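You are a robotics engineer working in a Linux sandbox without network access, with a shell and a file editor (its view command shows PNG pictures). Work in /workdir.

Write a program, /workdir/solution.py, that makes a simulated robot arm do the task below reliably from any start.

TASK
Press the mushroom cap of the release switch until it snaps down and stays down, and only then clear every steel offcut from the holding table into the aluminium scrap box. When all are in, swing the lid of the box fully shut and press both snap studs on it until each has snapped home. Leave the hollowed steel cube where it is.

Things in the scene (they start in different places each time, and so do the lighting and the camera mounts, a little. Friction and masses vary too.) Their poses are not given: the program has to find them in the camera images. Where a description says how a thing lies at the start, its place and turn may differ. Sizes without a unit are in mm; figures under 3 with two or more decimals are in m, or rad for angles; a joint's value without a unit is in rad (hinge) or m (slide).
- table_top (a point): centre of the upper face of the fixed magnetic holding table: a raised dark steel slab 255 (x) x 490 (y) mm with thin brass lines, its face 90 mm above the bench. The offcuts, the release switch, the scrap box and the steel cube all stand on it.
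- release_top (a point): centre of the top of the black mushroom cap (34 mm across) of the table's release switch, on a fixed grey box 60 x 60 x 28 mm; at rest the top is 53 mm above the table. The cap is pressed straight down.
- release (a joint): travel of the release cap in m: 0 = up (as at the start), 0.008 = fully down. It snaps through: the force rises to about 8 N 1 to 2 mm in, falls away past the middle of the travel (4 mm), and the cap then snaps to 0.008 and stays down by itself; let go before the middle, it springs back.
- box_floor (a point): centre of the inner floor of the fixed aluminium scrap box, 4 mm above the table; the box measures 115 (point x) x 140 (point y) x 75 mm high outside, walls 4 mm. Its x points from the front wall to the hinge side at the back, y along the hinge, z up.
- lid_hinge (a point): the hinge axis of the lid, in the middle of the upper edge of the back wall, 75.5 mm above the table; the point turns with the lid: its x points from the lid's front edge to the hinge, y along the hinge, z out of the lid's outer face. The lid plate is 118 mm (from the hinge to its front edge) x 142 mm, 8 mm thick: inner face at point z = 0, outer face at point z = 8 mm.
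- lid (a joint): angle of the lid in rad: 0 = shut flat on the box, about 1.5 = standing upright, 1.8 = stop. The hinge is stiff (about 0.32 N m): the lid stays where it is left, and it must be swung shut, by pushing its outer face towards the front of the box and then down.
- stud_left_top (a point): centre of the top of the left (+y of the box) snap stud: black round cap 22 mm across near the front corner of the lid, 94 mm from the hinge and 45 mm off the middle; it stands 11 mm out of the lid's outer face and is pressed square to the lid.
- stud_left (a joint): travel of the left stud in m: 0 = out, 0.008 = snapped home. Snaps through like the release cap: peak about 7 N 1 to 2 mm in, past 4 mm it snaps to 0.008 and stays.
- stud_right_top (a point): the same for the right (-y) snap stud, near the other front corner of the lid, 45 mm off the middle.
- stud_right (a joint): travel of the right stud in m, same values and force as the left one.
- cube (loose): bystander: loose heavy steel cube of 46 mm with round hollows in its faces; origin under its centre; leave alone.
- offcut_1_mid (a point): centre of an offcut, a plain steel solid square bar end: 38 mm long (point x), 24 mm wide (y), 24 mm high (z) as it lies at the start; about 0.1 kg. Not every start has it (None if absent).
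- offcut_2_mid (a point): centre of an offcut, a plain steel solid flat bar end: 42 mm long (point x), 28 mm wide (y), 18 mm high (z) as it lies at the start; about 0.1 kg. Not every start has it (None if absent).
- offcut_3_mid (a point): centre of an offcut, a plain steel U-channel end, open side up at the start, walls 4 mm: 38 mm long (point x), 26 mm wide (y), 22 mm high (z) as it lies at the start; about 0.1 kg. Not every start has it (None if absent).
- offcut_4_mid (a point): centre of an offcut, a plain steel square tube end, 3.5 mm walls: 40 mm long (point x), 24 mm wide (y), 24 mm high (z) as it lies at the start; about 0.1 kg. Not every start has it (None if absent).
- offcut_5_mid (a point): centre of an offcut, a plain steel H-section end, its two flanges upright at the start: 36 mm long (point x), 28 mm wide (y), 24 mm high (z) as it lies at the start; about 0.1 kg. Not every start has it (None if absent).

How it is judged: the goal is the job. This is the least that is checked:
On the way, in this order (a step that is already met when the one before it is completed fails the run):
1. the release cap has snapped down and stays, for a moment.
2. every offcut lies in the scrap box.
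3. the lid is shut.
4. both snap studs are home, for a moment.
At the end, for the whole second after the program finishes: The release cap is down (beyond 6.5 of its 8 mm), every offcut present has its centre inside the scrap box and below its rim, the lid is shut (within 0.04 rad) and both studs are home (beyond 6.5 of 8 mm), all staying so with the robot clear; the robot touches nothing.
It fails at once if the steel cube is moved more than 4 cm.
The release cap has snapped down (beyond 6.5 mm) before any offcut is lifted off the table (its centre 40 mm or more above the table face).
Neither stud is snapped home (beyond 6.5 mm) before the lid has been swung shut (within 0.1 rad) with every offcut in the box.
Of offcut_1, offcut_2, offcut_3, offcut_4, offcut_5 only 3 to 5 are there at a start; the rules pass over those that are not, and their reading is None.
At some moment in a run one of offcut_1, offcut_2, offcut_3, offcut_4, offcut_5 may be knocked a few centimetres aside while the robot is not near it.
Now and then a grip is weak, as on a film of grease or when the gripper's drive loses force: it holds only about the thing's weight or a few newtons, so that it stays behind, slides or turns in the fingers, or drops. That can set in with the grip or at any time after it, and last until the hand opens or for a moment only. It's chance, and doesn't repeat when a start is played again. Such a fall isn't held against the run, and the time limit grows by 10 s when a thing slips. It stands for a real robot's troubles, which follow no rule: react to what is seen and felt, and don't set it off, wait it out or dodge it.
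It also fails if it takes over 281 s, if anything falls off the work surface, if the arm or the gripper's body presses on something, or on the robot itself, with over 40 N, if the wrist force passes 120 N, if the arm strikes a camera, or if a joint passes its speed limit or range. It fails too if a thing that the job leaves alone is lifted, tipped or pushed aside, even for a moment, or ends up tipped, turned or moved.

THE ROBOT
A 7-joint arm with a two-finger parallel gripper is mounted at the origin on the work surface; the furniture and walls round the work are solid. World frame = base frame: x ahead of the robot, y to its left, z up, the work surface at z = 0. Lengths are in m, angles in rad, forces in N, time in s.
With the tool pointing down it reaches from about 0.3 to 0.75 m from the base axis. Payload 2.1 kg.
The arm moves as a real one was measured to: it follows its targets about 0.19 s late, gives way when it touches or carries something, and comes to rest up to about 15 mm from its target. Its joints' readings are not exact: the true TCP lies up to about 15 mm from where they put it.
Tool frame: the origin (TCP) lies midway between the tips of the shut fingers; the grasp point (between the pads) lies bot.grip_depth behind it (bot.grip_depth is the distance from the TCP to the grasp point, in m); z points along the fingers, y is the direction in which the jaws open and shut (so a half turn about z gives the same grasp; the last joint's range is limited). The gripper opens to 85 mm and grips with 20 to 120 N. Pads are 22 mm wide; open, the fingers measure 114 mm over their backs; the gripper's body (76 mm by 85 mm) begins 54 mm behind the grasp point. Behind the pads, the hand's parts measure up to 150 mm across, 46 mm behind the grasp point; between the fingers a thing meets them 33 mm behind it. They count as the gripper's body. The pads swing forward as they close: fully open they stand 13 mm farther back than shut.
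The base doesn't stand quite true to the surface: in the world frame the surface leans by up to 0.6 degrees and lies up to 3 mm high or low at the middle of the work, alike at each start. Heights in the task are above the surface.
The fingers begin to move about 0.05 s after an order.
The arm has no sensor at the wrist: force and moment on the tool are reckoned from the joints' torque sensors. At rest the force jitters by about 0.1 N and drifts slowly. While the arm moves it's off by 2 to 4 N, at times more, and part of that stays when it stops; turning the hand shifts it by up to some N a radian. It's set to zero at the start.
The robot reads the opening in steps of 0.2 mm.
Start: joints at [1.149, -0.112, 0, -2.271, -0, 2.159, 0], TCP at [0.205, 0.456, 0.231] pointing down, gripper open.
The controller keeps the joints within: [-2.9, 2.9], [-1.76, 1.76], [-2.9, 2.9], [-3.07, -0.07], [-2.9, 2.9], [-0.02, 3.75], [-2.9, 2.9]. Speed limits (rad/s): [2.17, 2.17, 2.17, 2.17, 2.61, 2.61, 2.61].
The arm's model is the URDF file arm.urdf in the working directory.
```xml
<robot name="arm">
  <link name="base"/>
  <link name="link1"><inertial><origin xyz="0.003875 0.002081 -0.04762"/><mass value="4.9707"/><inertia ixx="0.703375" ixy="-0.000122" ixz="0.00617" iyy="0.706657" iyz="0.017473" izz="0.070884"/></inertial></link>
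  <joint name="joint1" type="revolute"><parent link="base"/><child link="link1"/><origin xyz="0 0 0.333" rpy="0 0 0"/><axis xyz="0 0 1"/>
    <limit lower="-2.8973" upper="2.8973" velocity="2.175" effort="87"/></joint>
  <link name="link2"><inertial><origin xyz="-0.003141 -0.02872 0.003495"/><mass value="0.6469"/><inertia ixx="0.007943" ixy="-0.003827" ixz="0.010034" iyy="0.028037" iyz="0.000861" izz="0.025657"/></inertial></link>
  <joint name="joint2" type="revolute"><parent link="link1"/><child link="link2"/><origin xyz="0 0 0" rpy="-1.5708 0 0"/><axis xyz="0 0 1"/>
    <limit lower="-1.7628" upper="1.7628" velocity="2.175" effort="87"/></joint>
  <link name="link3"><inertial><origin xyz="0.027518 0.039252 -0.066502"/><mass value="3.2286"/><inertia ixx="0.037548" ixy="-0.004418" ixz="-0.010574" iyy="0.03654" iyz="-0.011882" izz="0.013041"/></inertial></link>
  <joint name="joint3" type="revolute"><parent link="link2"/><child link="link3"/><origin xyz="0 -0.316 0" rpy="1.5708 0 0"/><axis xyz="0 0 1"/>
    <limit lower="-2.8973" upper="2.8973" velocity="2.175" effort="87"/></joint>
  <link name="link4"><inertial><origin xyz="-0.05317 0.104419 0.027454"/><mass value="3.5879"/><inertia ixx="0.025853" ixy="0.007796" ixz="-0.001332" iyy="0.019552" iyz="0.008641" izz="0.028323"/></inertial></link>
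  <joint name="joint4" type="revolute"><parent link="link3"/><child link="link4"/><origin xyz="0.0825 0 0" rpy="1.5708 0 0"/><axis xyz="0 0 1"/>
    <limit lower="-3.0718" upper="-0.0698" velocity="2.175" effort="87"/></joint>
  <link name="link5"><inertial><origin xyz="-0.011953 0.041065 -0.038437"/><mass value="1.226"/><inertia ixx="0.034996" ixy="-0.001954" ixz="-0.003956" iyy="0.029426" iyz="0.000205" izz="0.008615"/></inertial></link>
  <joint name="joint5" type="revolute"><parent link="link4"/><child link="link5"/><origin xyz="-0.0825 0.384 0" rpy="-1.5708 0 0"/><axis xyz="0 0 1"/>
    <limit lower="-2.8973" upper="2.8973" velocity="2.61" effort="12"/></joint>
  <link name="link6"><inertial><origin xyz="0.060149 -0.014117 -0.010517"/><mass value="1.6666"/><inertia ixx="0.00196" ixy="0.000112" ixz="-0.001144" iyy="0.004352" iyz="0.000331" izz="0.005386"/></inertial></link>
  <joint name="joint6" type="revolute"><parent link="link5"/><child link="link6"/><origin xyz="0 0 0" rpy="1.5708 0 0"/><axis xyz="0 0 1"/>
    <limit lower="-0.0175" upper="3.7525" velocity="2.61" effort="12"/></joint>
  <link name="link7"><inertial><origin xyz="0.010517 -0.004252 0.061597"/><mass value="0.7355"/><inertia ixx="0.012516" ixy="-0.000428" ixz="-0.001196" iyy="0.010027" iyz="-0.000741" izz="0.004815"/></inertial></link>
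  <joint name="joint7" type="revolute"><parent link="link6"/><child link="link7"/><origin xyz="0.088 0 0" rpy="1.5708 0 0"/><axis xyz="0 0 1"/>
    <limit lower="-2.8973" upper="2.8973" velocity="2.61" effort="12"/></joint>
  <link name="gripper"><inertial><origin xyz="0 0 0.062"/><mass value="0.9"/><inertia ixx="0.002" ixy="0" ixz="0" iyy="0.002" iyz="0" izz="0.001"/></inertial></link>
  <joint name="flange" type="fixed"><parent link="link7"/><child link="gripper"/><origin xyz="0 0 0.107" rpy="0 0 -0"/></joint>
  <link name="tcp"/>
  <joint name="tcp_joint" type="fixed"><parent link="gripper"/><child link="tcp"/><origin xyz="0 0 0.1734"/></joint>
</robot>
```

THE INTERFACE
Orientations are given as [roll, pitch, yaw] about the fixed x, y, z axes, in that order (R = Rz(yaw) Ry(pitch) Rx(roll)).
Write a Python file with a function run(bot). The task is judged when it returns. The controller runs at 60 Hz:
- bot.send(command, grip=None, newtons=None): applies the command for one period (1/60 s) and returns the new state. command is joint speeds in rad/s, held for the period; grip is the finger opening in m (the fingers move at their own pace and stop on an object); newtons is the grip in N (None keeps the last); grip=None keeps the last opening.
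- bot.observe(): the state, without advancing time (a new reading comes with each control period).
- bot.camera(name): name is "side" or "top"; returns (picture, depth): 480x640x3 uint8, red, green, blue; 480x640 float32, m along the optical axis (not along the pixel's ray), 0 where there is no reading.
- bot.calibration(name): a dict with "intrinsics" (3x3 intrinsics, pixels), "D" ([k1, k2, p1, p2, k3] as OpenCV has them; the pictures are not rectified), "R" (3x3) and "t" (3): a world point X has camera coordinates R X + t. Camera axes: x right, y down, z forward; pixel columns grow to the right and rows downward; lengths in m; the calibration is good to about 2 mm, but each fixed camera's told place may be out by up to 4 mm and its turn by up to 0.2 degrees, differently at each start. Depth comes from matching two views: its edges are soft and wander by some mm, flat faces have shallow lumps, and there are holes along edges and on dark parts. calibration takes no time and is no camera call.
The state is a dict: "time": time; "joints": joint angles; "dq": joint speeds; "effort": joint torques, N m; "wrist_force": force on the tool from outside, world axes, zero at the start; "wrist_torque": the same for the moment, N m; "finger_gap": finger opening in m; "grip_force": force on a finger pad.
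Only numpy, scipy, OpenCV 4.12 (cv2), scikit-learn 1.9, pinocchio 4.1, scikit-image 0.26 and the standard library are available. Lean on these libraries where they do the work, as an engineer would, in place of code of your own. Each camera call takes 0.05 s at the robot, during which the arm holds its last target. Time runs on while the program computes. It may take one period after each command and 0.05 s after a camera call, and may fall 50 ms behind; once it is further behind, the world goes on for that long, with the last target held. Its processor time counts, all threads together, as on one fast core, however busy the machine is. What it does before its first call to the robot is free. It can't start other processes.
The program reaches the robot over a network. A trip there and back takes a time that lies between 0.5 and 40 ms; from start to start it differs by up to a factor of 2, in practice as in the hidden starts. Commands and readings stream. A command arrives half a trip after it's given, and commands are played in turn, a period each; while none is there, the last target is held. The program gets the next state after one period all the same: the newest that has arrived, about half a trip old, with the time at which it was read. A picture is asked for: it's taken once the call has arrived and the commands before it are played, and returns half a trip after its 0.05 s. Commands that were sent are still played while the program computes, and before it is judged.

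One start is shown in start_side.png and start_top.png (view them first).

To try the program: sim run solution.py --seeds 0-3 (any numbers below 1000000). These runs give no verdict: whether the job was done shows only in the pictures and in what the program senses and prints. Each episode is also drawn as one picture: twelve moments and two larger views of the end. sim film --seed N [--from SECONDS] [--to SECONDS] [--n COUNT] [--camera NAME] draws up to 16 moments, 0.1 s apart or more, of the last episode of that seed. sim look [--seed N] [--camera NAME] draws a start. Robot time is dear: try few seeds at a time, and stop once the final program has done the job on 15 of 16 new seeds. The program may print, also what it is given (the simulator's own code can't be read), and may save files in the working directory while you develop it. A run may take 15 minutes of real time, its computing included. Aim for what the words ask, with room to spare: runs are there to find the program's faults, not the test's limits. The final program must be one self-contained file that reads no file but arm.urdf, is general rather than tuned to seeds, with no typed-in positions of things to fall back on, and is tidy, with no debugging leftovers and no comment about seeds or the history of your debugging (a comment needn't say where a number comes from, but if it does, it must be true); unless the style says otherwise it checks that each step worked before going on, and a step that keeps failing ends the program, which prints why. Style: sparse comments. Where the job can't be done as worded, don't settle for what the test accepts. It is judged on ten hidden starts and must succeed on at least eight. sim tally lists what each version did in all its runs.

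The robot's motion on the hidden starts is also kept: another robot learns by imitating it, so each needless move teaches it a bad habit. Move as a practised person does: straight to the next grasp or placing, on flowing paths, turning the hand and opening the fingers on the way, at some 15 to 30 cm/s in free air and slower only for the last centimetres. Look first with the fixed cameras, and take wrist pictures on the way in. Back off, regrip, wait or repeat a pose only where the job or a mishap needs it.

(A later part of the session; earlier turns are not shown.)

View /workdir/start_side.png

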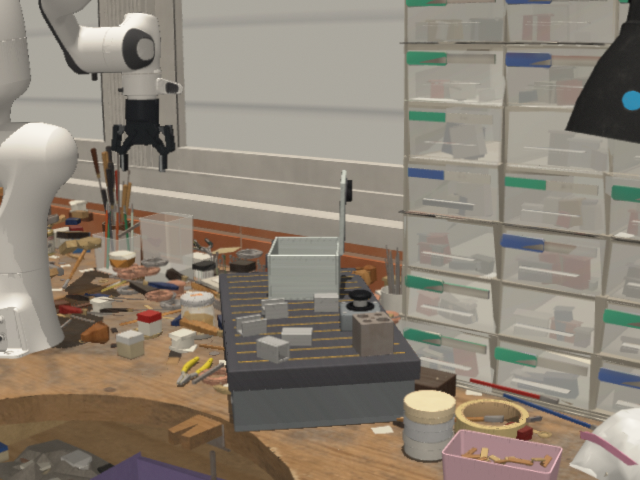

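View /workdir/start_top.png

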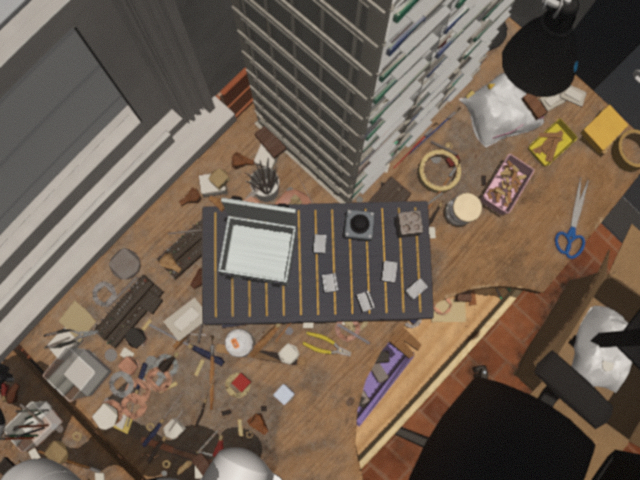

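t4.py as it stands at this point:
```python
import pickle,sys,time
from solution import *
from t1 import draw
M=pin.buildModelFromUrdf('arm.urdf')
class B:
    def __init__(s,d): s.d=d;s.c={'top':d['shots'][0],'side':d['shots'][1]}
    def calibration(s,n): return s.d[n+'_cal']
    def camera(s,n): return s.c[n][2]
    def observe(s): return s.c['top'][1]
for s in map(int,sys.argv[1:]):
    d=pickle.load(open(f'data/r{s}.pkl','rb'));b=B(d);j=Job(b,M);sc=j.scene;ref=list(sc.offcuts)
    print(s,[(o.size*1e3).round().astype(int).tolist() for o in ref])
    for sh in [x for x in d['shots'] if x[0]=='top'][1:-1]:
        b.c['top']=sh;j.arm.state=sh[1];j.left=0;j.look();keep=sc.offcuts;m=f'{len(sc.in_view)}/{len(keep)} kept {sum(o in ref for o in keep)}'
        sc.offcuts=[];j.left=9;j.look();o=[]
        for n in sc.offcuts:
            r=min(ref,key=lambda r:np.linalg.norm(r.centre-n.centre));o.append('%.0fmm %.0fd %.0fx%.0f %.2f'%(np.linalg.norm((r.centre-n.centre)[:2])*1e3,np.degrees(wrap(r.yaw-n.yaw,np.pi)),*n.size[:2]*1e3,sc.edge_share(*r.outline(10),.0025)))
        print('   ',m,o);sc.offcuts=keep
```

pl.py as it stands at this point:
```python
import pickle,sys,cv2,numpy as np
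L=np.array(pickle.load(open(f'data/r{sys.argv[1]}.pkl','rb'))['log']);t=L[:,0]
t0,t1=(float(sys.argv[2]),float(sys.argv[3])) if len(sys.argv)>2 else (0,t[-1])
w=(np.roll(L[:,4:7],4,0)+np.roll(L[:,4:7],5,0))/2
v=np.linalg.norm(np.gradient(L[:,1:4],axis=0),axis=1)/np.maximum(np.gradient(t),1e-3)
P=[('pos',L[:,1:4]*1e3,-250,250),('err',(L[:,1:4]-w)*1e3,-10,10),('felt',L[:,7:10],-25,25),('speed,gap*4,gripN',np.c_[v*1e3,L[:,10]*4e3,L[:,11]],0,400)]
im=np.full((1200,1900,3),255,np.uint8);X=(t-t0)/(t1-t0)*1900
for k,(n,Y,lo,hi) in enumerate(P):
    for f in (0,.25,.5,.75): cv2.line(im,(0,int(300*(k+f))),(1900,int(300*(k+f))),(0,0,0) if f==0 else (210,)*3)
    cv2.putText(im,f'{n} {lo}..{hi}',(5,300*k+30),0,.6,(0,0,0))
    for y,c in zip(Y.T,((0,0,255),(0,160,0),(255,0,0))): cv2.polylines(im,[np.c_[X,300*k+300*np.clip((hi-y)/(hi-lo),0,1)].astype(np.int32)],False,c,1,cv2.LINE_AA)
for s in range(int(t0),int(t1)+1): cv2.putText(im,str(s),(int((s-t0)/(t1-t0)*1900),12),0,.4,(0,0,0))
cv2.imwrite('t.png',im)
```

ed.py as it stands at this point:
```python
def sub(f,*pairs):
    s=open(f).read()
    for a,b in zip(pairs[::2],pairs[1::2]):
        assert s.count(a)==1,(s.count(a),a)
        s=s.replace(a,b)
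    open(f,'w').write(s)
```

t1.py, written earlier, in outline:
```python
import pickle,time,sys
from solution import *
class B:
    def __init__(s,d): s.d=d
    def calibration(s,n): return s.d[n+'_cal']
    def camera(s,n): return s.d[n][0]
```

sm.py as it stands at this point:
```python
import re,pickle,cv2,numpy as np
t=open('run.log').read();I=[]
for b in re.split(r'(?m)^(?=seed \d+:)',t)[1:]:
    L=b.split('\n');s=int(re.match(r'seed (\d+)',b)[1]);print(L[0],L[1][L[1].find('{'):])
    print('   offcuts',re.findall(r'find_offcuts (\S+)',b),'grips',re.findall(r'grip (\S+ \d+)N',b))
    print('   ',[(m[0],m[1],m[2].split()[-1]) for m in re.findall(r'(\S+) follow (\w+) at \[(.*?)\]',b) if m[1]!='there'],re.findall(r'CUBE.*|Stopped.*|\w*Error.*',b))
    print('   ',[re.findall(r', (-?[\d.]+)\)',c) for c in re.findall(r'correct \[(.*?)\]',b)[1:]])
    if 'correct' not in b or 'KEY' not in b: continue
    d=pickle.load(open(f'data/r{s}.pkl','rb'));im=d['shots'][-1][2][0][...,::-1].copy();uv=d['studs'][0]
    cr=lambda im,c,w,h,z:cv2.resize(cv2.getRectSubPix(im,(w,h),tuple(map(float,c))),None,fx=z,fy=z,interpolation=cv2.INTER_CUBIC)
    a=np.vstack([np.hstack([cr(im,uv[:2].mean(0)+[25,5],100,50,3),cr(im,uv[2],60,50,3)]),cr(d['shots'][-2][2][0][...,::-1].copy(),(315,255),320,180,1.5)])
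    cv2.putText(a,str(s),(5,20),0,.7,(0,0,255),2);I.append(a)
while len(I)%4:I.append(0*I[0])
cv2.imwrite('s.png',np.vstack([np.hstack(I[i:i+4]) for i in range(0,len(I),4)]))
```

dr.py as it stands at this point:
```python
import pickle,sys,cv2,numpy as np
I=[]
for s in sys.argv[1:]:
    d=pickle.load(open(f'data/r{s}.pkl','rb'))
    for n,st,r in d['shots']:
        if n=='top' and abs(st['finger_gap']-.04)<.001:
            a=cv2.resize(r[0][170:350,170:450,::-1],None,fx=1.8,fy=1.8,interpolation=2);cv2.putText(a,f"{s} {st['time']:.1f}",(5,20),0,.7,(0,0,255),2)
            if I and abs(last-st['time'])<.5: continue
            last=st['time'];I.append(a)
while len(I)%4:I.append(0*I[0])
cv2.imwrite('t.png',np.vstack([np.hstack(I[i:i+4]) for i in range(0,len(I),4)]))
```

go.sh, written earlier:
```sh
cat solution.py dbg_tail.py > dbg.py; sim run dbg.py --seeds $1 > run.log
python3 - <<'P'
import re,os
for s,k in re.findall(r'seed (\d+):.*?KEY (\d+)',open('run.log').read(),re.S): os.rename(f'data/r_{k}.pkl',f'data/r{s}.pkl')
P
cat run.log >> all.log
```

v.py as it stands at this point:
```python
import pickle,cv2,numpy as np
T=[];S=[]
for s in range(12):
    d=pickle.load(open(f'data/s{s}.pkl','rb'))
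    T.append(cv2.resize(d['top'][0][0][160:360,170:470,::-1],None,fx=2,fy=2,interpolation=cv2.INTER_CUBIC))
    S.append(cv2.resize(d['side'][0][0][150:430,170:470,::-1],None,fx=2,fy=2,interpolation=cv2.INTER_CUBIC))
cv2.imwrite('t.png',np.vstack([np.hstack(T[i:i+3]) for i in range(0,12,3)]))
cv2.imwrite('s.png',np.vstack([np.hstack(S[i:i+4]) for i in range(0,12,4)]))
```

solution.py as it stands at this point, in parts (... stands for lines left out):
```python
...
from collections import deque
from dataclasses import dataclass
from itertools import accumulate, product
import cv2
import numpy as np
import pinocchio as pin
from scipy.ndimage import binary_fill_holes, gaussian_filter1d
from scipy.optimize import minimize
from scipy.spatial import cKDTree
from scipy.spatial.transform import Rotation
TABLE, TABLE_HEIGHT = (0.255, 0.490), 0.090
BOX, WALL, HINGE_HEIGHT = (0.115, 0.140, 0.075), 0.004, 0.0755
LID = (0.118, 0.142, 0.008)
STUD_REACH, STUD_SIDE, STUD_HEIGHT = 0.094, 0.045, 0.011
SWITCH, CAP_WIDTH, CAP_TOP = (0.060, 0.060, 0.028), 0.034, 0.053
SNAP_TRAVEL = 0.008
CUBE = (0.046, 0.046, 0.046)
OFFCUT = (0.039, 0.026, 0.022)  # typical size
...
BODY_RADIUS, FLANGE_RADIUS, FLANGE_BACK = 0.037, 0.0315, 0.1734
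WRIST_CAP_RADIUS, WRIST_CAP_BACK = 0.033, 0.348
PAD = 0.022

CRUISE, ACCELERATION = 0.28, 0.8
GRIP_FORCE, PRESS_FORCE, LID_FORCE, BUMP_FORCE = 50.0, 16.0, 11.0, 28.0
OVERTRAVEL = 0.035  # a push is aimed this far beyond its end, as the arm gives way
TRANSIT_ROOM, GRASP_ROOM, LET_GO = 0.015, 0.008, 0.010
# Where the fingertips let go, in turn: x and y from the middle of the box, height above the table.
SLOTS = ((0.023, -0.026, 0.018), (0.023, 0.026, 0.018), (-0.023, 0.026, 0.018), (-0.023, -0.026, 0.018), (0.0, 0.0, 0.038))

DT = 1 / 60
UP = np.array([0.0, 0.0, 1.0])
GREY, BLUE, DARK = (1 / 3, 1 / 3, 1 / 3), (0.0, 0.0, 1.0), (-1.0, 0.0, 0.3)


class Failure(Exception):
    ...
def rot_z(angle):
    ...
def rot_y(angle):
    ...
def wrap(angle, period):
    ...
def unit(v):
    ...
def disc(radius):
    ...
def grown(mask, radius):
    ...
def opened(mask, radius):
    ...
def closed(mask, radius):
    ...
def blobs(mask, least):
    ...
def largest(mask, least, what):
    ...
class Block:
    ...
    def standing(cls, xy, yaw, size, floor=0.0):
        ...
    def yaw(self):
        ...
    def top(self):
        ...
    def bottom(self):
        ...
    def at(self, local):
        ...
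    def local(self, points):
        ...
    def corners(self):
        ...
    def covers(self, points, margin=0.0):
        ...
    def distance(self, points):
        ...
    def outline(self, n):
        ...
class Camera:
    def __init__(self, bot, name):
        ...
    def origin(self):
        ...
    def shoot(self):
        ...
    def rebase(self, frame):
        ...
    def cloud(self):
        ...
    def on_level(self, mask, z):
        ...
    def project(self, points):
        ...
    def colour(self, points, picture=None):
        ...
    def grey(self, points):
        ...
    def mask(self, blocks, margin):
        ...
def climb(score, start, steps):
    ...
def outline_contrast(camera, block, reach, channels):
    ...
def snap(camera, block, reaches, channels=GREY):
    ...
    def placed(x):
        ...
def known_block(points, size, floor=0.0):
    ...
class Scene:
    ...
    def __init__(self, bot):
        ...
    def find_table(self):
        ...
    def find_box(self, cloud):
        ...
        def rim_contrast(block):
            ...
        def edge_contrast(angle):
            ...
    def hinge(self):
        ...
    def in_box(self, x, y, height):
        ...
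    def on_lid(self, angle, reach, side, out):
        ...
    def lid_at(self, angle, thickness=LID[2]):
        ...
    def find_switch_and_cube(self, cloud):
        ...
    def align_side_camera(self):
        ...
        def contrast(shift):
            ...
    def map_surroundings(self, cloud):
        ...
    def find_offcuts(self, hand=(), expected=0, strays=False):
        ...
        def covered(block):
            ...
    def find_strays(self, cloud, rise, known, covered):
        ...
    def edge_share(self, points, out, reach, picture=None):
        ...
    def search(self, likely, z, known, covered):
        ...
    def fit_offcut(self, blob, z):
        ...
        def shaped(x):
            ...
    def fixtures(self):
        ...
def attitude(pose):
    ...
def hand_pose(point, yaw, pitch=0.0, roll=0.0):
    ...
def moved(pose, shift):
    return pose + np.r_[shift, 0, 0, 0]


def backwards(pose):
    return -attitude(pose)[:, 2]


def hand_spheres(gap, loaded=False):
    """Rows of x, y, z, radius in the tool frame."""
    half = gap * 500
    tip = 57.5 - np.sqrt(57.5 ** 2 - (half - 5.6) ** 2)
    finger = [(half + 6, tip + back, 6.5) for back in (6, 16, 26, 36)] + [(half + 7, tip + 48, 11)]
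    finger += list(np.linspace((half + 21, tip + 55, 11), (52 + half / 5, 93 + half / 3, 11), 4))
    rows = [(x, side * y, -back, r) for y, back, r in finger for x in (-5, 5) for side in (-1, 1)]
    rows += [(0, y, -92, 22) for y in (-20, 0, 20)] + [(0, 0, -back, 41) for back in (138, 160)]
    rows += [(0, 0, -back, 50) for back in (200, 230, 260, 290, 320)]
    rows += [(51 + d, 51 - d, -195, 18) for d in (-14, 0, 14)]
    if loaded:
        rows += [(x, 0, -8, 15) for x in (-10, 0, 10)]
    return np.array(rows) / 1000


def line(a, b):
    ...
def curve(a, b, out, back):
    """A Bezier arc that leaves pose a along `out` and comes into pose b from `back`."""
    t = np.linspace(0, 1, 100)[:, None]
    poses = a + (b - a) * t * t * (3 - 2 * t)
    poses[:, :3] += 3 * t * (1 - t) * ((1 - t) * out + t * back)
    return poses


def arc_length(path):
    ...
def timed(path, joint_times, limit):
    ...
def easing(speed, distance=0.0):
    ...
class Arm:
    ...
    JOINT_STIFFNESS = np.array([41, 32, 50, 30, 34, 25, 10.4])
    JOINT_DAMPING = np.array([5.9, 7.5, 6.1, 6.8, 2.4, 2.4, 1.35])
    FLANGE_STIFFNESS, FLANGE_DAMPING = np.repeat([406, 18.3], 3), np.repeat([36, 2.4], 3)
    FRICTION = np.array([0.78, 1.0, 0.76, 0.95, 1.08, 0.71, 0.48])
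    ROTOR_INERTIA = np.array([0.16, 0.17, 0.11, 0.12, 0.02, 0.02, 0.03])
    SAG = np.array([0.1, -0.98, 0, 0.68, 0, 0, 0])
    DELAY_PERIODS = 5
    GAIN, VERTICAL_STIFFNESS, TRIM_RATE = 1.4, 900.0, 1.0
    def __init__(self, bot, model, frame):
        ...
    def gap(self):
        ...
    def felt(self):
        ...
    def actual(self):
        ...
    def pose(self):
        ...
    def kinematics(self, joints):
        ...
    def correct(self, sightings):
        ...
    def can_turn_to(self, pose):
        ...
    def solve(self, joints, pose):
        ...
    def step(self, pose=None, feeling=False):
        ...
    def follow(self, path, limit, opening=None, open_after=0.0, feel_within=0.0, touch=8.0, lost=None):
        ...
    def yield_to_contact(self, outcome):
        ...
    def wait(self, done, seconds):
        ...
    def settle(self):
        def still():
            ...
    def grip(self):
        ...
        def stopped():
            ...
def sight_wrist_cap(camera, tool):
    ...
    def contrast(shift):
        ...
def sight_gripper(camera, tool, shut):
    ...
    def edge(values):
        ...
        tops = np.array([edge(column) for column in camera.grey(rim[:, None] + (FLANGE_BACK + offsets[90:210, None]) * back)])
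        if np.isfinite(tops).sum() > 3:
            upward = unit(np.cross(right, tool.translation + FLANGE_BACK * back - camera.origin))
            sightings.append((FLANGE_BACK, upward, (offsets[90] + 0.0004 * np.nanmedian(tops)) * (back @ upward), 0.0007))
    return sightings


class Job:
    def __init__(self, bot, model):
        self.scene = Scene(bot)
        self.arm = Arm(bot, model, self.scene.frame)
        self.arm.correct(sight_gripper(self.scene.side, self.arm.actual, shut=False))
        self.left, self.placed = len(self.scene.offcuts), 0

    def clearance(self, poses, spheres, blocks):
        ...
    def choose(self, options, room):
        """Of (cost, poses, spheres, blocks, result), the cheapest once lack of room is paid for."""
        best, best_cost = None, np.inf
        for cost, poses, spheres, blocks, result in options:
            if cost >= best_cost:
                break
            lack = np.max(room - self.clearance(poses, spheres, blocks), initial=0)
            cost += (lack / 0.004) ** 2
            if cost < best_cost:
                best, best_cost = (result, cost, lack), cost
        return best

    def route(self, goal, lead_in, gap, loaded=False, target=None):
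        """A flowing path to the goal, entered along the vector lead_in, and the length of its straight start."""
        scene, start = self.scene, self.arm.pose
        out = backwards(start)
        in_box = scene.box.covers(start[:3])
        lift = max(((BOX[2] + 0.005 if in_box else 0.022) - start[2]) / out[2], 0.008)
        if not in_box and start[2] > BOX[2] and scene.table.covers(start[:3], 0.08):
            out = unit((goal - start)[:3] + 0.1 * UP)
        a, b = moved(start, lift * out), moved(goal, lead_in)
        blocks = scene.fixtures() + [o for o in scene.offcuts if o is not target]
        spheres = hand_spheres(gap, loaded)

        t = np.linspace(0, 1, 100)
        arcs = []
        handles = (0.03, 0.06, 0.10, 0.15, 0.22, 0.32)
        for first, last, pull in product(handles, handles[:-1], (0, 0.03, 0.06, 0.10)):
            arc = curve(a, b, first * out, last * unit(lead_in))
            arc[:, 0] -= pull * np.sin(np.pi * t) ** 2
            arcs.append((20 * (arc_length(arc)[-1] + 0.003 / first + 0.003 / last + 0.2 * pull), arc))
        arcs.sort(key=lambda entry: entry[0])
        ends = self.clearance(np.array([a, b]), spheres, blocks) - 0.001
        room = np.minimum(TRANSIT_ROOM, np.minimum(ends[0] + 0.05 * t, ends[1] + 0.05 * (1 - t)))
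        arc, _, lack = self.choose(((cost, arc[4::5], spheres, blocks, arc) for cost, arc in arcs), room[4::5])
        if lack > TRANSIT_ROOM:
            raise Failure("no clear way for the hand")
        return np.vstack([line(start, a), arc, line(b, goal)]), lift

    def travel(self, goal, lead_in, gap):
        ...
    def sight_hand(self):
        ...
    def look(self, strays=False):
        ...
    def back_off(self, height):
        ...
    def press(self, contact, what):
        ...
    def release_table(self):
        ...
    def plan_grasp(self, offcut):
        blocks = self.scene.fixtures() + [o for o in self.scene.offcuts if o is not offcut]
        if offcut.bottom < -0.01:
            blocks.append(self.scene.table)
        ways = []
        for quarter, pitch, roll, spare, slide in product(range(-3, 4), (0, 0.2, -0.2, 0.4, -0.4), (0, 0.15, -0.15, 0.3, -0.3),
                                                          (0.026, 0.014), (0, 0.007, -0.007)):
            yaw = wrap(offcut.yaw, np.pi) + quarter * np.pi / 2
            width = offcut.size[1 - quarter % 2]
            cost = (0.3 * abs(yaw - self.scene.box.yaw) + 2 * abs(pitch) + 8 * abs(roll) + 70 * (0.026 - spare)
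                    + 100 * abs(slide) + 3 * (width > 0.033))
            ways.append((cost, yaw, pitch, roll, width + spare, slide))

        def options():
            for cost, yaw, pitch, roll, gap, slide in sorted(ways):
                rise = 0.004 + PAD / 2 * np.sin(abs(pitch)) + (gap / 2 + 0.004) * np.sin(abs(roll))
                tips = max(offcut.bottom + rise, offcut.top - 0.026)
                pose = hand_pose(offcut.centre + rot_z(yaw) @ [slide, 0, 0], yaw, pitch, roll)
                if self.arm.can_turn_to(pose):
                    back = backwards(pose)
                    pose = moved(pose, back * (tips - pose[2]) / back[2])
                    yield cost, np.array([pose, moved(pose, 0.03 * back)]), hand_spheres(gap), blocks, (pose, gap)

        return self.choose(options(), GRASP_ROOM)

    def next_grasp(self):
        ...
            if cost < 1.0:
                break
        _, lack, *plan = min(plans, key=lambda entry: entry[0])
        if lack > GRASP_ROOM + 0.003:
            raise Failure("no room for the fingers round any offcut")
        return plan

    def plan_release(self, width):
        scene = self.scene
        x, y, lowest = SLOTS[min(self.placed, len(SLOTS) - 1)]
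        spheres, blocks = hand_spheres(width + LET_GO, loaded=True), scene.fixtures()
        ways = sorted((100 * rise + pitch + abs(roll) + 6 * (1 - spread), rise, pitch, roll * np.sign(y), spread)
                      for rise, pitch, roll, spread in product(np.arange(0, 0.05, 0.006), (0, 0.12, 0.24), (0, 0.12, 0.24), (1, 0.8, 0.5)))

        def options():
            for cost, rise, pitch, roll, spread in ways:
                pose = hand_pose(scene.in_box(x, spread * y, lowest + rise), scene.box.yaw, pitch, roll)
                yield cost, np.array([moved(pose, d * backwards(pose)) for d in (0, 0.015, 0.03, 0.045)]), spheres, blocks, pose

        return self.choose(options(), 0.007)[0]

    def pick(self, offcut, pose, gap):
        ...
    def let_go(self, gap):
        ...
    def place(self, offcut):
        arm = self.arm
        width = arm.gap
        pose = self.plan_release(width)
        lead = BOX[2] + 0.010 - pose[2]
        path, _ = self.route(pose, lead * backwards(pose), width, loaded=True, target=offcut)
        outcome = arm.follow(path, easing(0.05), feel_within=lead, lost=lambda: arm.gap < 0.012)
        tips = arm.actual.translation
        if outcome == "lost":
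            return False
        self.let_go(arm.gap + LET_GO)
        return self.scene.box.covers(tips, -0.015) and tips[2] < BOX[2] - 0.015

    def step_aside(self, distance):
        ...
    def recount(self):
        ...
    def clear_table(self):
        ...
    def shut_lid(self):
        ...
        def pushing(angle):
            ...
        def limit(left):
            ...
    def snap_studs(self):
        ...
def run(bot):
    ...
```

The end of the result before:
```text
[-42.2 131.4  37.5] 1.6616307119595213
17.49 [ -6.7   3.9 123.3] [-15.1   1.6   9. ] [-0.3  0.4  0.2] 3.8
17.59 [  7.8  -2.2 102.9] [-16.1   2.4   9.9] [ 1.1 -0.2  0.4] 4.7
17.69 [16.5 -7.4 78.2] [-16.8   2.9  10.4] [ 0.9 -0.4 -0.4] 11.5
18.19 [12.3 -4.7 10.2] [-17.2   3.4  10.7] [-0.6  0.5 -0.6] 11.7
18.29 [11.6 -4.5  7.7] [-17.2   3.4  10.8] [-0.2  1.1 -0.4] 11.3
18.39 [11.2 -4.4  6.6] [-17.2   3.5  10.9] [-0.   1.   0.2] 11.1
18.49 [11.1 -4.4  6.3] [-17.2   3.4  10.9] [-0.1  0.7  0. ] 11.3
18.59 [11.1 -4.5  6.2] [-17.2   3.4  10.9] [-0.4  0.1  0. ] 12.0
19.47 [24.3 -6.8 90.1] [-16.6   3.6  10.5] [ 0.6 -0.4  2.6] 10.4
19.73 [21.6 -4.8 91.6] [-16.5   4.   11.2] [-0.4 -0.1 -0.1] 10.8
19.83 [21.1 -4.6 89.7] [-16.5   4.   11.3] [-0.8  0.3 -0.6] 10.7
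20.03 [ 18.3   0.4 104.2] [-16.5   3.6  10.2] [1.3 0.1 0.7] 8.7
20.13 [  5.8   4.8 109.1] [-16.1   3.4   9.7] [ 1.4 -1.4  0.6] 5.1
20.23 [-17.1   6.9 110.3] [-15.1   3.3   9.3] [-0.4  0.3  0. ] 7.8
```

```bash
cd /workdir; cat > t8.py <<'E'
import pickle,numpy as np,sys
S=sys.argv[1:];sys.argv=sys.argv[:1]
from t4 import *
np.set_printoptions(precision=1,suppress=True,linewidth=200)
for s in S:
  d=pickle.load(open(f'data/r{s}.pkl','rb'));b=B(d);j=Job(b,M);sc=j.scene;L=np.array(d['log']);o=[]
  for sh in [x for x in d['shots'] if x[0]=='top'][:-1]:
    b.c['top']=sh;sc.top.shoot();z=sc.top.cloud()[...,2];ok=~grown(z>.21,5)
    def ec(a):
        e=sc.lid_at(a).at(np.array([[-.059,y,-.004] for y in np.linspace(-.065,.065,40)]));st=.003*sc.box.R[:,0];uv=sc.top.project(e).astype(int);m=ok[uv[:,1],uv[:,0]]
        return ((sc.top.grey(e+st)-sc.top.grey(e-st))*m).sum()
    a=max(np.arange(1.45,1.85,.01),key=ec);o.append('%.0f:%.2f'%(sh[1]['time'],a) if ec(a)>300 else '-')
  print(s,o)
  T=sh[1]['time'];C=[]
  for l in L[(L[:,0]<T)][::3]:
    j.arm.wanted=l[12:19];p=j.arm.pose;p[:3]=l[1:4];sp=hand_spheres(l[10]);P=p[:3]+sp[:,:3]@attitude(p).T
    dl=sc.lid_at(sc.lid_angle).distance(P)-sp[:,3]
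    C.append((l[0],dl.min()*1e3,(sc.cube.distance(P)-sp[:,3]).min()*1e3,(sc.surroundings.query(P)[0]-sp[:,3]).min()*1e3,l[7],sp[dl.argmin(),2]*1e3))
  C=np.array(C);print('    min lid,cube,surr,Fx',C[:,1:5].min(0),'at',C[C[:,1:5].argmin(0),0],C[C[:,1].argmin(),5])
E
python3 t8.py 10 0 1 2 3 4 5 6 7 8 9 11 12 13 14; python3 pl.py 10 14 22; sim film --seed 10 --from 16.6 --to 20.4 --n 16 --camera side
```

View /workdir/t.png

```text
10 ['0:1.66', '4:1.66', '6:1.66', '10:1.66', '16:1.66', '22:1.73', '28:1.73', '34:1.73', '40:1.73', '45:1.73']
    min lid,cube,surr,Fx [ 3.5 36.9  9.6 -6.3] at [17.5 31.1 36.1  5.5] -87.26749970988256
0 ['0:1.58', '4:1.58', '6:1.58', '11:1.83', '16:1.58', '21:1.58', '27:1.59', '-']
    min lid,cube,surr,Fx [ 5.6 19.1 28.2 -5.2] at [15.9  8.1  4.6  5.7] -195.0
1 ['0:1.61', '5:1.61', '6:1.61', '12:1.61', '17:1.61', '22:1.62', '28:1.61']
    min lid,cube,surr,Fx [ 5.5 36.3 29.1 -3.2] at [21.9  7.5  9.2  5.9] -195.0
2 ['0:1.65', '4:1.65', '5:1.65', '10:1.67', '15:1.65', '21:1.65', '26:1.65']
    min lid,cube,surr,Fx [ 5.8 13.7 13.5 -6.1] at [23.1 18.  22.7  5.5] -101.52
3 ['0:1.68', '5:1.68', '6:1.68', '11:1.69', '16:1.68', '22:1.68']
    min lid,cube,surr,Fx [13.6 26.1 42.6 -6.4] at [21.6 13.4  3.7  6. ] -195.0
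4 ['0:1.66', '4:1.66', '6:1.66', '10:1.67', '16:1.66', '23:1.66', '27:1.67']
    min lid,cube,surr,Fx [ 9.3 13.9 23.5 -8. ] at [22.4  7.4 20.2  5.6] -195.0
5 ['0:1.67', '4:1.67', '6:1.67', '11:1.67', '17:1.67', '22:1.67']
    min lid,cube,surr,Fx [ 8.8 11.8 22.3 -4. ] at [21.5 13.8 13.   5.8] -195.0
6 ['0:1.72', '4:1.72', '6:1.72', '10:1.72', '16:1.72', '21:1.72']
    min lid,cube,surr,Fx [10.7 35.5 33.1 -9.1] at [3.5 7.5 4.1 5.8] -6.273345371234569
7 ['0:1.56', '5:1.56', '6:1.56', '10:1.70', '16:1.56', '22:1.56', '27:1.56']
    min lid,cube,surr,Fx [ 8.1 10.1 29.9 -5.9] at [16.  24.4  3.8  6. ] -195.0
8 ['0:1.73', '4:1.73', '6:1.73', '11:1.73', '16:1.73', '22:1.73', '27:1.73']
    min lid,cube,surr,Fx [16.7 25.  29.3 -8. ] at [15.9  7.7  3.8  5.6] -195.0
9 ['0:1.53', '5:1.53', '6:1.53', '11:1.68', '16:1.53', '20:1.53', '25:1.53', '-']
    min lid,cube,surr,Fx [ 6.4 25.1 28.5 -4.5] at [15.6 27.7  3.7  6.1] -195.0
11 ['0:1.72', '4:1.72', '5:1.72', '11:1.72', '17:1.72', '23:1.72', '28:1.72', '33:1.72', '38:1.72']
    min lid,cube,surr,Fx [ 16.   42.2  33.7 -10.9] at [16.5 13.8 14.6  5.3] -195.0
12 ['0:1.53', '5:1.53', '6:1.53', '12:1.53', '17:1.68', '23:1.53', '29:1.53', '35:1.53', '41:1.53', '46:1.53', '52:1.77']
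    min lid,cube,surr,Fx [ 5.4 -4.4 43.6 -9.5] at [28.5 49.5  3.7 38.5] -195.0
13 ['0:1.74', '5:1.74', '6:1.74', '11:1.74', '-', '22:1.74', '27:1.74', '33:1.74', '38:1.74']
    min lid,cube,surr,Fx [ 6.1 45.5 19.3 -3.5] at [16.1 13.8  3.6 24.2] -138.0
14 ['0:1.70', '4:1.70', '6:1.70', '11:1.70', '16:1.71', '22:1.70', '27:1.70', '33:1.70', '37:1.70']
    min lid,cube,surr,Fx [14.5  8.6 25.  -3. ] at [16.4 29.4 34.2  5.7] -195.0
picture: /workdir/pics/part_2_10.png
```

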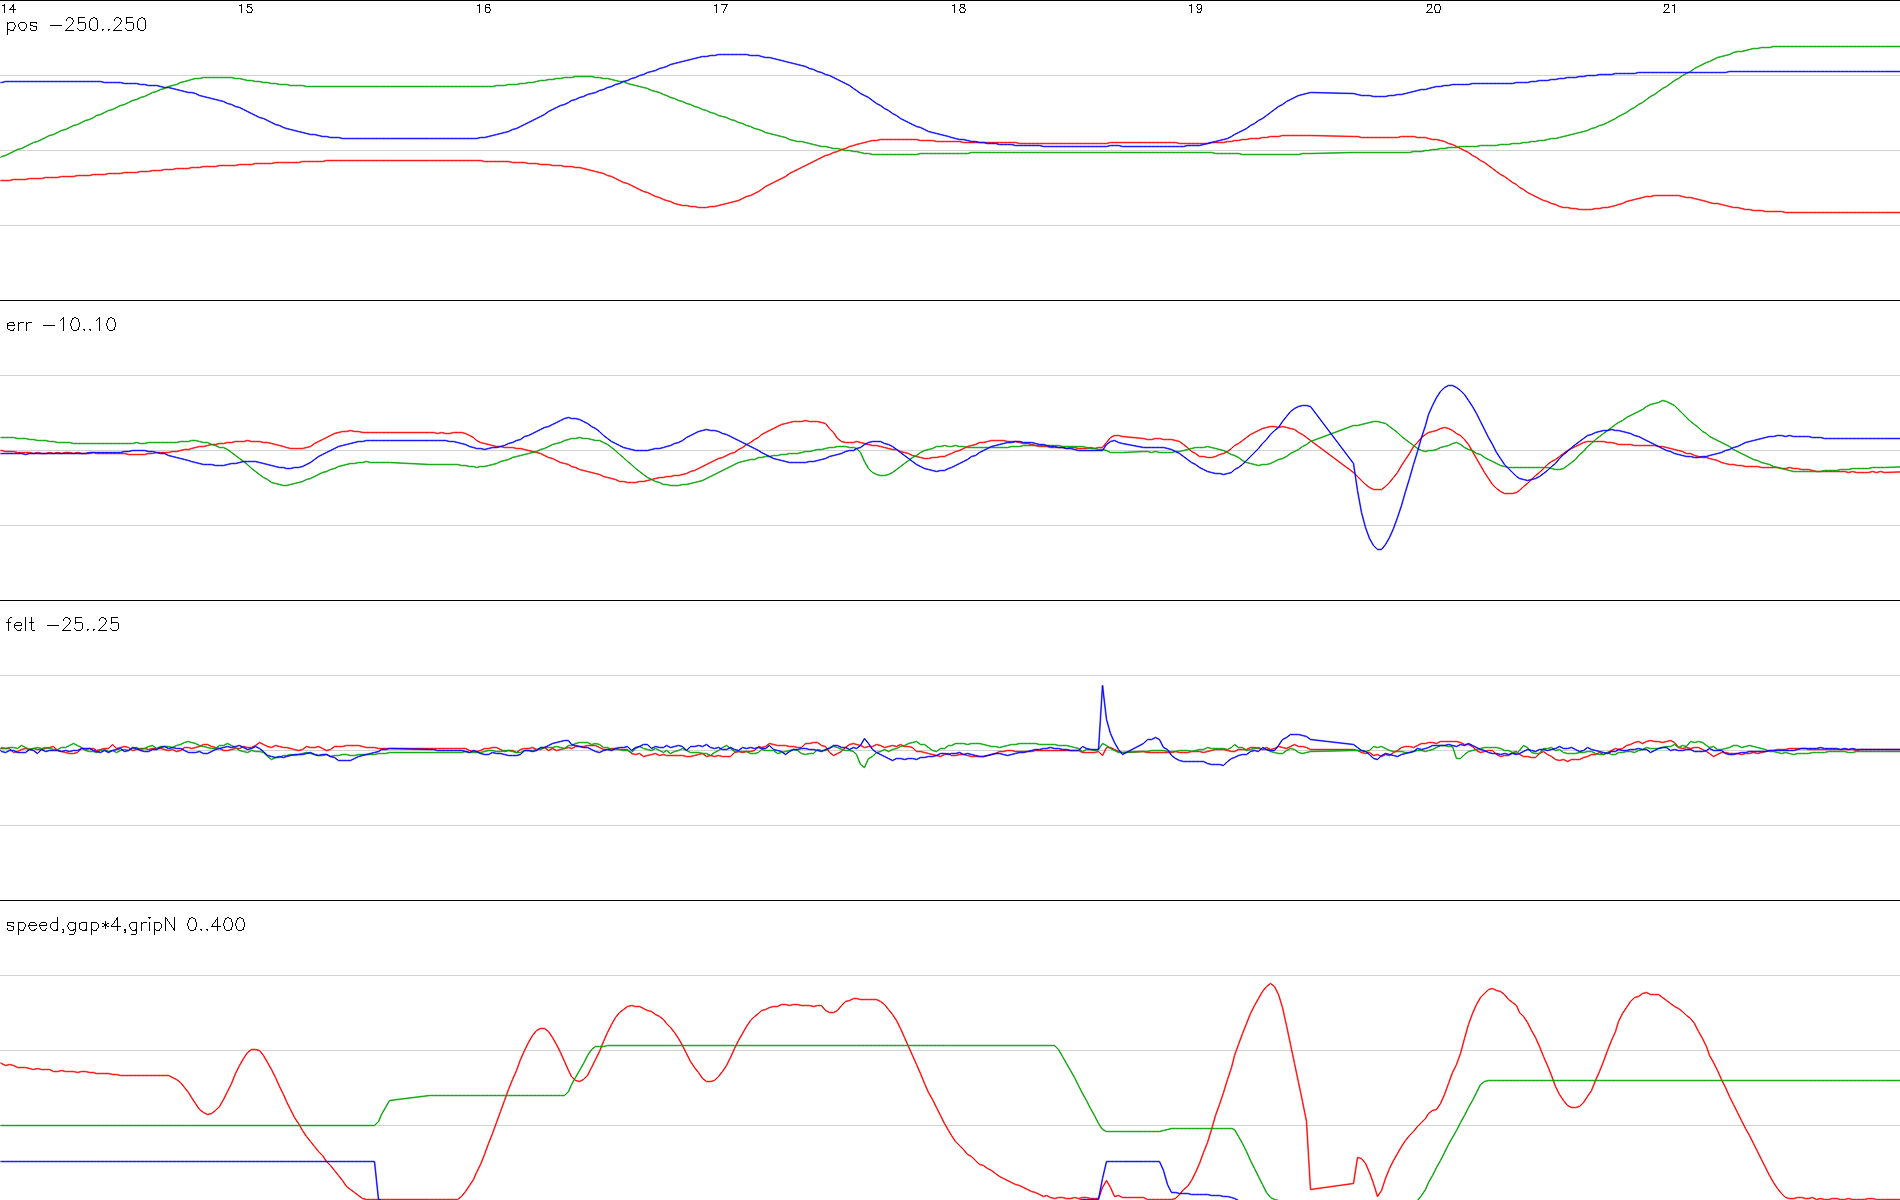

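```bash
cd /workdir; python3 - <<'E'
from ed import sub
def cut(a,b,new):
    s=open('solution.py').read();i=s.index(a);j=s.index(b,i);open('solution.py','w').write(s[:i]+new+s[j:])
cut('        t = np.linspace(0, 1, 100)\n        arcs','        if lack > TRANSIT_ROOM','''        # A detour bulges towards the robot, where nothing tall stands, early, midway or late on the arc.
        t = np.linspace(0, 1, 100)
        shapes = [t ** m * (1 - t) ** n for m, n in ((2, 2), (2, 6), (6, 2))]
        bulges = [0 * t] + [size * shape / shape.max() for size in (0.025, 0.05, 0.085) for shape in shapes]
        handles = (0.04, 0.075, 0.11, 0.16, 0.23, 0.32)
        arcs = []
        for first, last in product(handles, handles[:-1]):
            plain = curve(a, b, first * out, last * unit(lead_in))
            for bulge in bulges:
                arc = plain - np.outer(bulge, np.eye(6)[0])
                arcs.append((20 * (arc_length(arc)[-1] + 0.003 / first + 0.003 / last + 0.3 * bulge.max()), arc))
        arcs.sort(key=lambda entry: entry[0])
        ends = self.clearance(np.array([a, b]), spheres, blocks) - 0.001
        room = np.minimum(TRANSIT_ROOM, np.minimum(ends[0] + 0.03 * t, ends[1] + 0.03 * (1 - t)))
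        arc, _, lack = self.choose(((cost, arc[2::3], spheres, blocks, arc) for cost, arc in arcs), room[2::3])
''')
cut('        best, best_cost = None','    def route','''        best, best_cost, tightest = None, np.inf, 0
        for cost, poses, spheres, blocks, result in options:
            if cost >= best_cost:
                break
            wanted = np.broadcast_to(room, len(poses))
            if cost + crowding(wanted[tightest] - self.clearance(poses[[tightest]], spheres, blocks)[0]) >= best_cost:
                continue
            lacks = wanted - self.clearance(poses, spheres, blocks)
            tightest = lacks.argmax()
            cost += crowding(lacks[tightest])
            if cost < best_cost:
                best, best_cost = (result, cost, lacks[tightest]), cost
        return best

''')
sub('solution.py','class Job:','''def crowding(lack):
    return (max(lack, 0) / 0.0035) ** 2


class Job:''','def hand_spheres(gap, loaded=False):\n    """Rows of x, y, z, radius in the tool frame."""','def hand_spheres(gap, hang=None):\n    """Rows of x, y, z, radius in the tool frame; a held offcut reaches `hang` beyond the fingertips."""',
'''    finger = [(half + 6, tip + back, 6.5) for back in (6, 16, 26, 36)] + [(half + 7, tip + 48, 11)]
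    finger += list(np.linspace((half + 21, tip + 55, 11), (52 + half / 5, 93 + half / 3, 11), 4))
    rows = [(x, side * y, -back, r) for y, back, r in finger for x in (-5, 5) for side in (-1, 1)]
''','''    finger = [(5, half + 6, tip + back, 6.5) for back in (6, 16, 26, 36)] + [(5, half + 7, tip + 48, 11)]
    finger += list(np.linspace((7, half + 21, tip + 55, 11), (11, 53 + half / 5, 95 + half / 3, 11), 4))
    rows = [(i * x, j * y, -back, r) for x, y, back, r in finger for i in (-1, 1) for j in (-1, 1)]
''','''    if loaded:
        rows += [(x, 0, -8, 15)''','''    if hang is not None:
        rows += [(x, 0, 1000 * hang - 12, 15)''','gap, loaded=False, target','gap, hang=None, target','hand_spheres(gap, loaded)','hand_spheres(gap, hang)',
'def plan_release(self, width):','def plan_release(self, width, hang):','LET_GO, loaded=True)','LET_GO, hang)','lowest + rise)','lowest + hang + rise)',
'''        width = arm.gap
        pose = self.plan_release(width)
        lead = BOX[2] + 0.010 - pose[2]
''','''        width, hang = arm.gap, np.clip(arm.actual.translation[2] - offcut.bottom, 0.004, 0.018)
        pose = self.plan_release(width, hang)
        lead = max(BOX[2] + 0.006 + hang - pose[2], 0.01)
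''','width, loaded=True, target=offcut','width, hang, offcut',
'''# Where the fingertips let go, in turn: x and y from the middle of the box, height above the table.
SLOTS = ((0.023, -0.026, 0.018), (0.023, 0.026, 0.018), (-0.023, 0.026, 0.018), (-0.023, -0.026, 0.018), (0.0, 0.0, 0.038))
''','''# Where the offcuts are let go, in turn: x and y from the middle of the box, height of the underside.
SLOTS = ((0.023, -0.026, 0.014), (0.023, 0.026, 0.014), (-0.023, 0.026, 0.014), (-0.023, -0.026, 0.014),
         (0.0, 0.0, 0.034))
''','''+ 100 * abs(slide) + 3 * (width > 0.033))''','''+ 100 * abs(slide) + 3 * (width > 0.033) - 0.6 * pitch * np.cos(yaw))''')
E
cat > t9.py <<'E'
import pickle,time
from solution import *
from t1 import B
np.set_printoptions(precision=0,suppress=True,linewidth=200)
M=pin.buildModelFromUrdf('arm.urdf');B.observe=lambda s:s.d['s']
for s in range(14):
    j=Job(B(pickle.load(open(f'data/s{s}.pkl','rb'))),M);a=j.arm;sc=j.scene;o=[];H=[];T=[]
    def go(p,l,g,h,t):
        t0=time.process_time();path,_=j.route(p,l*backwards(p),g,h,t);T.append(time.process_time()-t0)
        o.append(j.clearance(path,hand_spheres(g if h else .04,h),[sc.lid_at(sc.lid_angle),sc.cube]).min()*1e3);a.wanted=list(accumulate(path,a.solve,initial=a.wanted))[-1]
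    while sc.offcuts:
        t,p,g=j.next_grasp();go(p,.026,g,None,t);r=j.plan_release(.026,.004);H.append(r[2]*1e3);go(r,.085-r[2],.026,.004,t);sc.offcuts.remove(t);j.placed+=1
    print(s,np.array(o),np.array(H),round(max(T),2))
E
OMP_NUM_THREADS=1 python3 t9.py; bash go.sh 10 inj2.py; python3 sm.py; grep -E "find_off|DROP" run.log; python3 t8.py 10; python3 dr.py 10
```

View /workdir/t.png

```text
0 [98. 11. 11.  5.  5. 13. 13. 10. 10. 18.] [18. 18. 30. 18. 38.] 0.02
seed 10: ran (46.18 s, 0.77 s of it while the program computed) {'wrist_N': 21.24, 'joint_speed': 0.56}
   offcuts ['4/4', '2/4', '3/3', '4/4', '3/3', '2/2', '2/2', '1/1', '0/0'] grips ['27.0 50', '20.3 47', '22.9 51', '24.8 51', '25.4 49', '23.6 47']
    [('5.39', 'touched', '46.3'), ('9.39', 'lost', '77.2'), ('26.33', 'lost', '91.8'), ('40.73', 'touched', '84.'), ('42.27', 'touched', '86.4'), ('43.98', 'touched', '86.8')] ['CUBE [-0.   0.1] -0.2']
    [['1.3', '1.6', '-1.2', '-0.9', '-2.2'], ['-1.3'], ['1.1', '0.0', '0.2', '-0.1', '-0.3']]
     0.45 find_offcuts 4/4 [12, -5, 44, 25, 26] [-75, -41, 39, 25, 25] [-5, -194, 37, 30, 22] [-75, -198, 40, 27, 22]
     5.44 find_offcuts 2/4 [-5, -194, 37, 30, 22] [-75, -198, 40, 27, 22] [12, -5, 44, 25, 26] [-75, -41, 39, 25, 25]
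    DROP 0.036
    11.01 find_offcuts 3/3 [-75, -198, 40, 27, 22] [12, -5, 44, 25, 26] [-75, -41, 39, 25, 25]
    11.16 find_offcuts 4/4 [-75, -198, 40, 27, 22] [12, -5, 44, 25, 26] [-75, -41, 39, 25, 25] [-21, 58, 39, 26, 22]
    15.22 find_offcuts 3/3 [-75, -198, 40, 27, 22] [12, -5, 44, 25, 26] [-75, -41, 39, 25, 25]
    20.93 find_offcuts 2/2 [12, -5, 44, 25, 26] [-32, -205, 39, 28, 22]
    DROP 0.036
    27.91 find_offcuts 2/2 [12, -5, 44, 25, 26] [-41, -19, 29, 23, 22]
    32.73 find_offcuts 1/1 [12, -5, 44, 25, 26]
    37.33 find_offcuts 0/0 
10 ['0:1.66', '4:1.66', '5:1.66', '11:1.66', '11:1.66', '15:1.66', '21:1.66', '28:1.66', '33:1.66', '37:1.66']
    min lid,cube,surr,Fx [ 9.4 24.1 51.5 -6.6] at [32.5 23.9  3.7  5.4] -195.0
Traceback (most recent call last):
  File "/workdir/t9.py", line 12, in <module>
    t,p,g=j.next_grasp();go(p,.026,g,None,t);r=j.plan_release(.026,.004);H.append(r[2]*1e3);go(r,.085-r[2],.026,.004,t);sc.offcuts.remove(t);j.placed+=1
                         ~~^^^^^^^^^^^^^^^^^
  File "/workdir/t9.py", line 9, in go
    t0=time.process_time();path,_=j.route(p,l*backwards(p),g,h,t);T.append(time.process_time()-t0)
                                  ~~~~~~~^^^^^^^^^^^^^^^^^^^^^^^^
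  File "/workdir/solution.py", line 850, in route
    raise Failure("no clear way for the hand")
solution.Failure: no clear way for the hand
```

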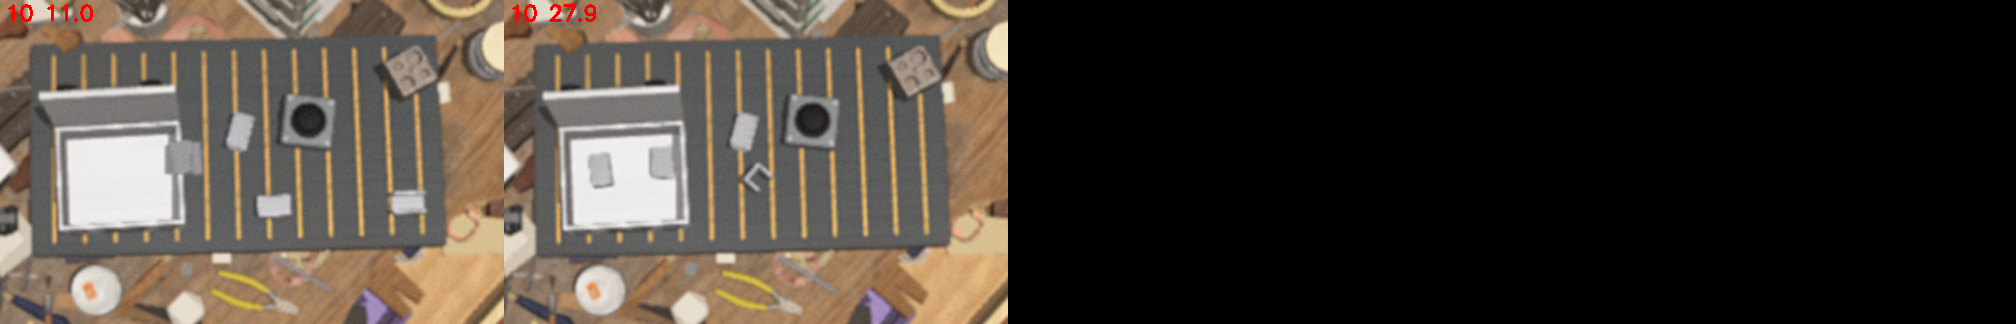

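```bash
cd /workdir; cat > t9.py <<'E'
import pickle,time
from solution import *
from t1 import B
np.set_printoptions(precision=0,suppress=True,linewidth=200)
M=pin.buildModelFromUrdf('arm.urdf');B.observe=lambda s:s.d['s'];rng=np.random.default_rng(0);R={}
for s in range(14):
    j=Job(B(pickle.load(open(f'data/s{s}.pkl','rb'))),M);a=j.arm;sc=j.scene;O=list(sc.offcuts)
    def put(p): a.wanted=list(accumulate(np.linspace(a.pose,p,30),a.solve,initial=a.wanted))[-1]
    def go(k,p,l,g,h,t):
        try: path,_=j.route(p,l*backwards(p),g,h,t);c=j.clearance(path,hand_spheres(g if h else .04,h),[sc.lid_at(sc.lid_angle),sc.cube]).min()*1e3
        except Failure: c=-99
        R.setdefault(k,[]).append(c);put(p)
        if c<4: print(s,k,round(c),t.centre*1e3,np.degrees(p[3:]),sc.box.centre*1e3)
    for rep in range(4):
        sc.offcuts=list(O);j.placed=0
        while rep:
            i=rng.integers(len(O));o=Block.standing(O[i].centre[:2]+rng.normal(0,.05,2),rng.uniform(0,3),O[i].size)
            if sc.table.covers(o.centre,-.03) and not sc.box.covers(o.centre) and min(b.distance(o.centre) for b in sc.fixtures()+O)>.025: sc.offcuts[i]=o;break
        sc.in_view=list(sc.offcuts);put(hand_pose(np.r_[sc.cap.centre[:2],.047],0,.2));k='knock' if rep else 'orig'
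        while sc.offcuts:
            try: t,p,g=j.next_grasp()
            except Failure as e: print(s,k,e);break
            go(k+' pick',p,.026,g,None,t);put(hand_pose([sc.box.centre[0]-.06,.285,.13],0));go(k+' lookout',p,.026,g,None,t)
            r=j.plan_release(.026,.004);go(k+' place',r,.085-r[2],.026,.004,t);sc.offcuts.remove(t);j.placed+=1
for k in R: print(k,len(R[k]),np.percentile(R[k],[0,5,50]))
E
OMP_NUM_THREADS=1 python3 t9.py; wc -l solution.py
```

```text
orig pick 54 [ 5.  6. 12.]
orig lookout 54 [10. 13. 54.]
orig place 54 [ 5.  6. 12.]
knock pick 162 [ 5.  6. 12.]
knock lookout 162 [10. 13. 54.]
knock place 162 [ 5.  6. 12.]
1087 solution.py
```

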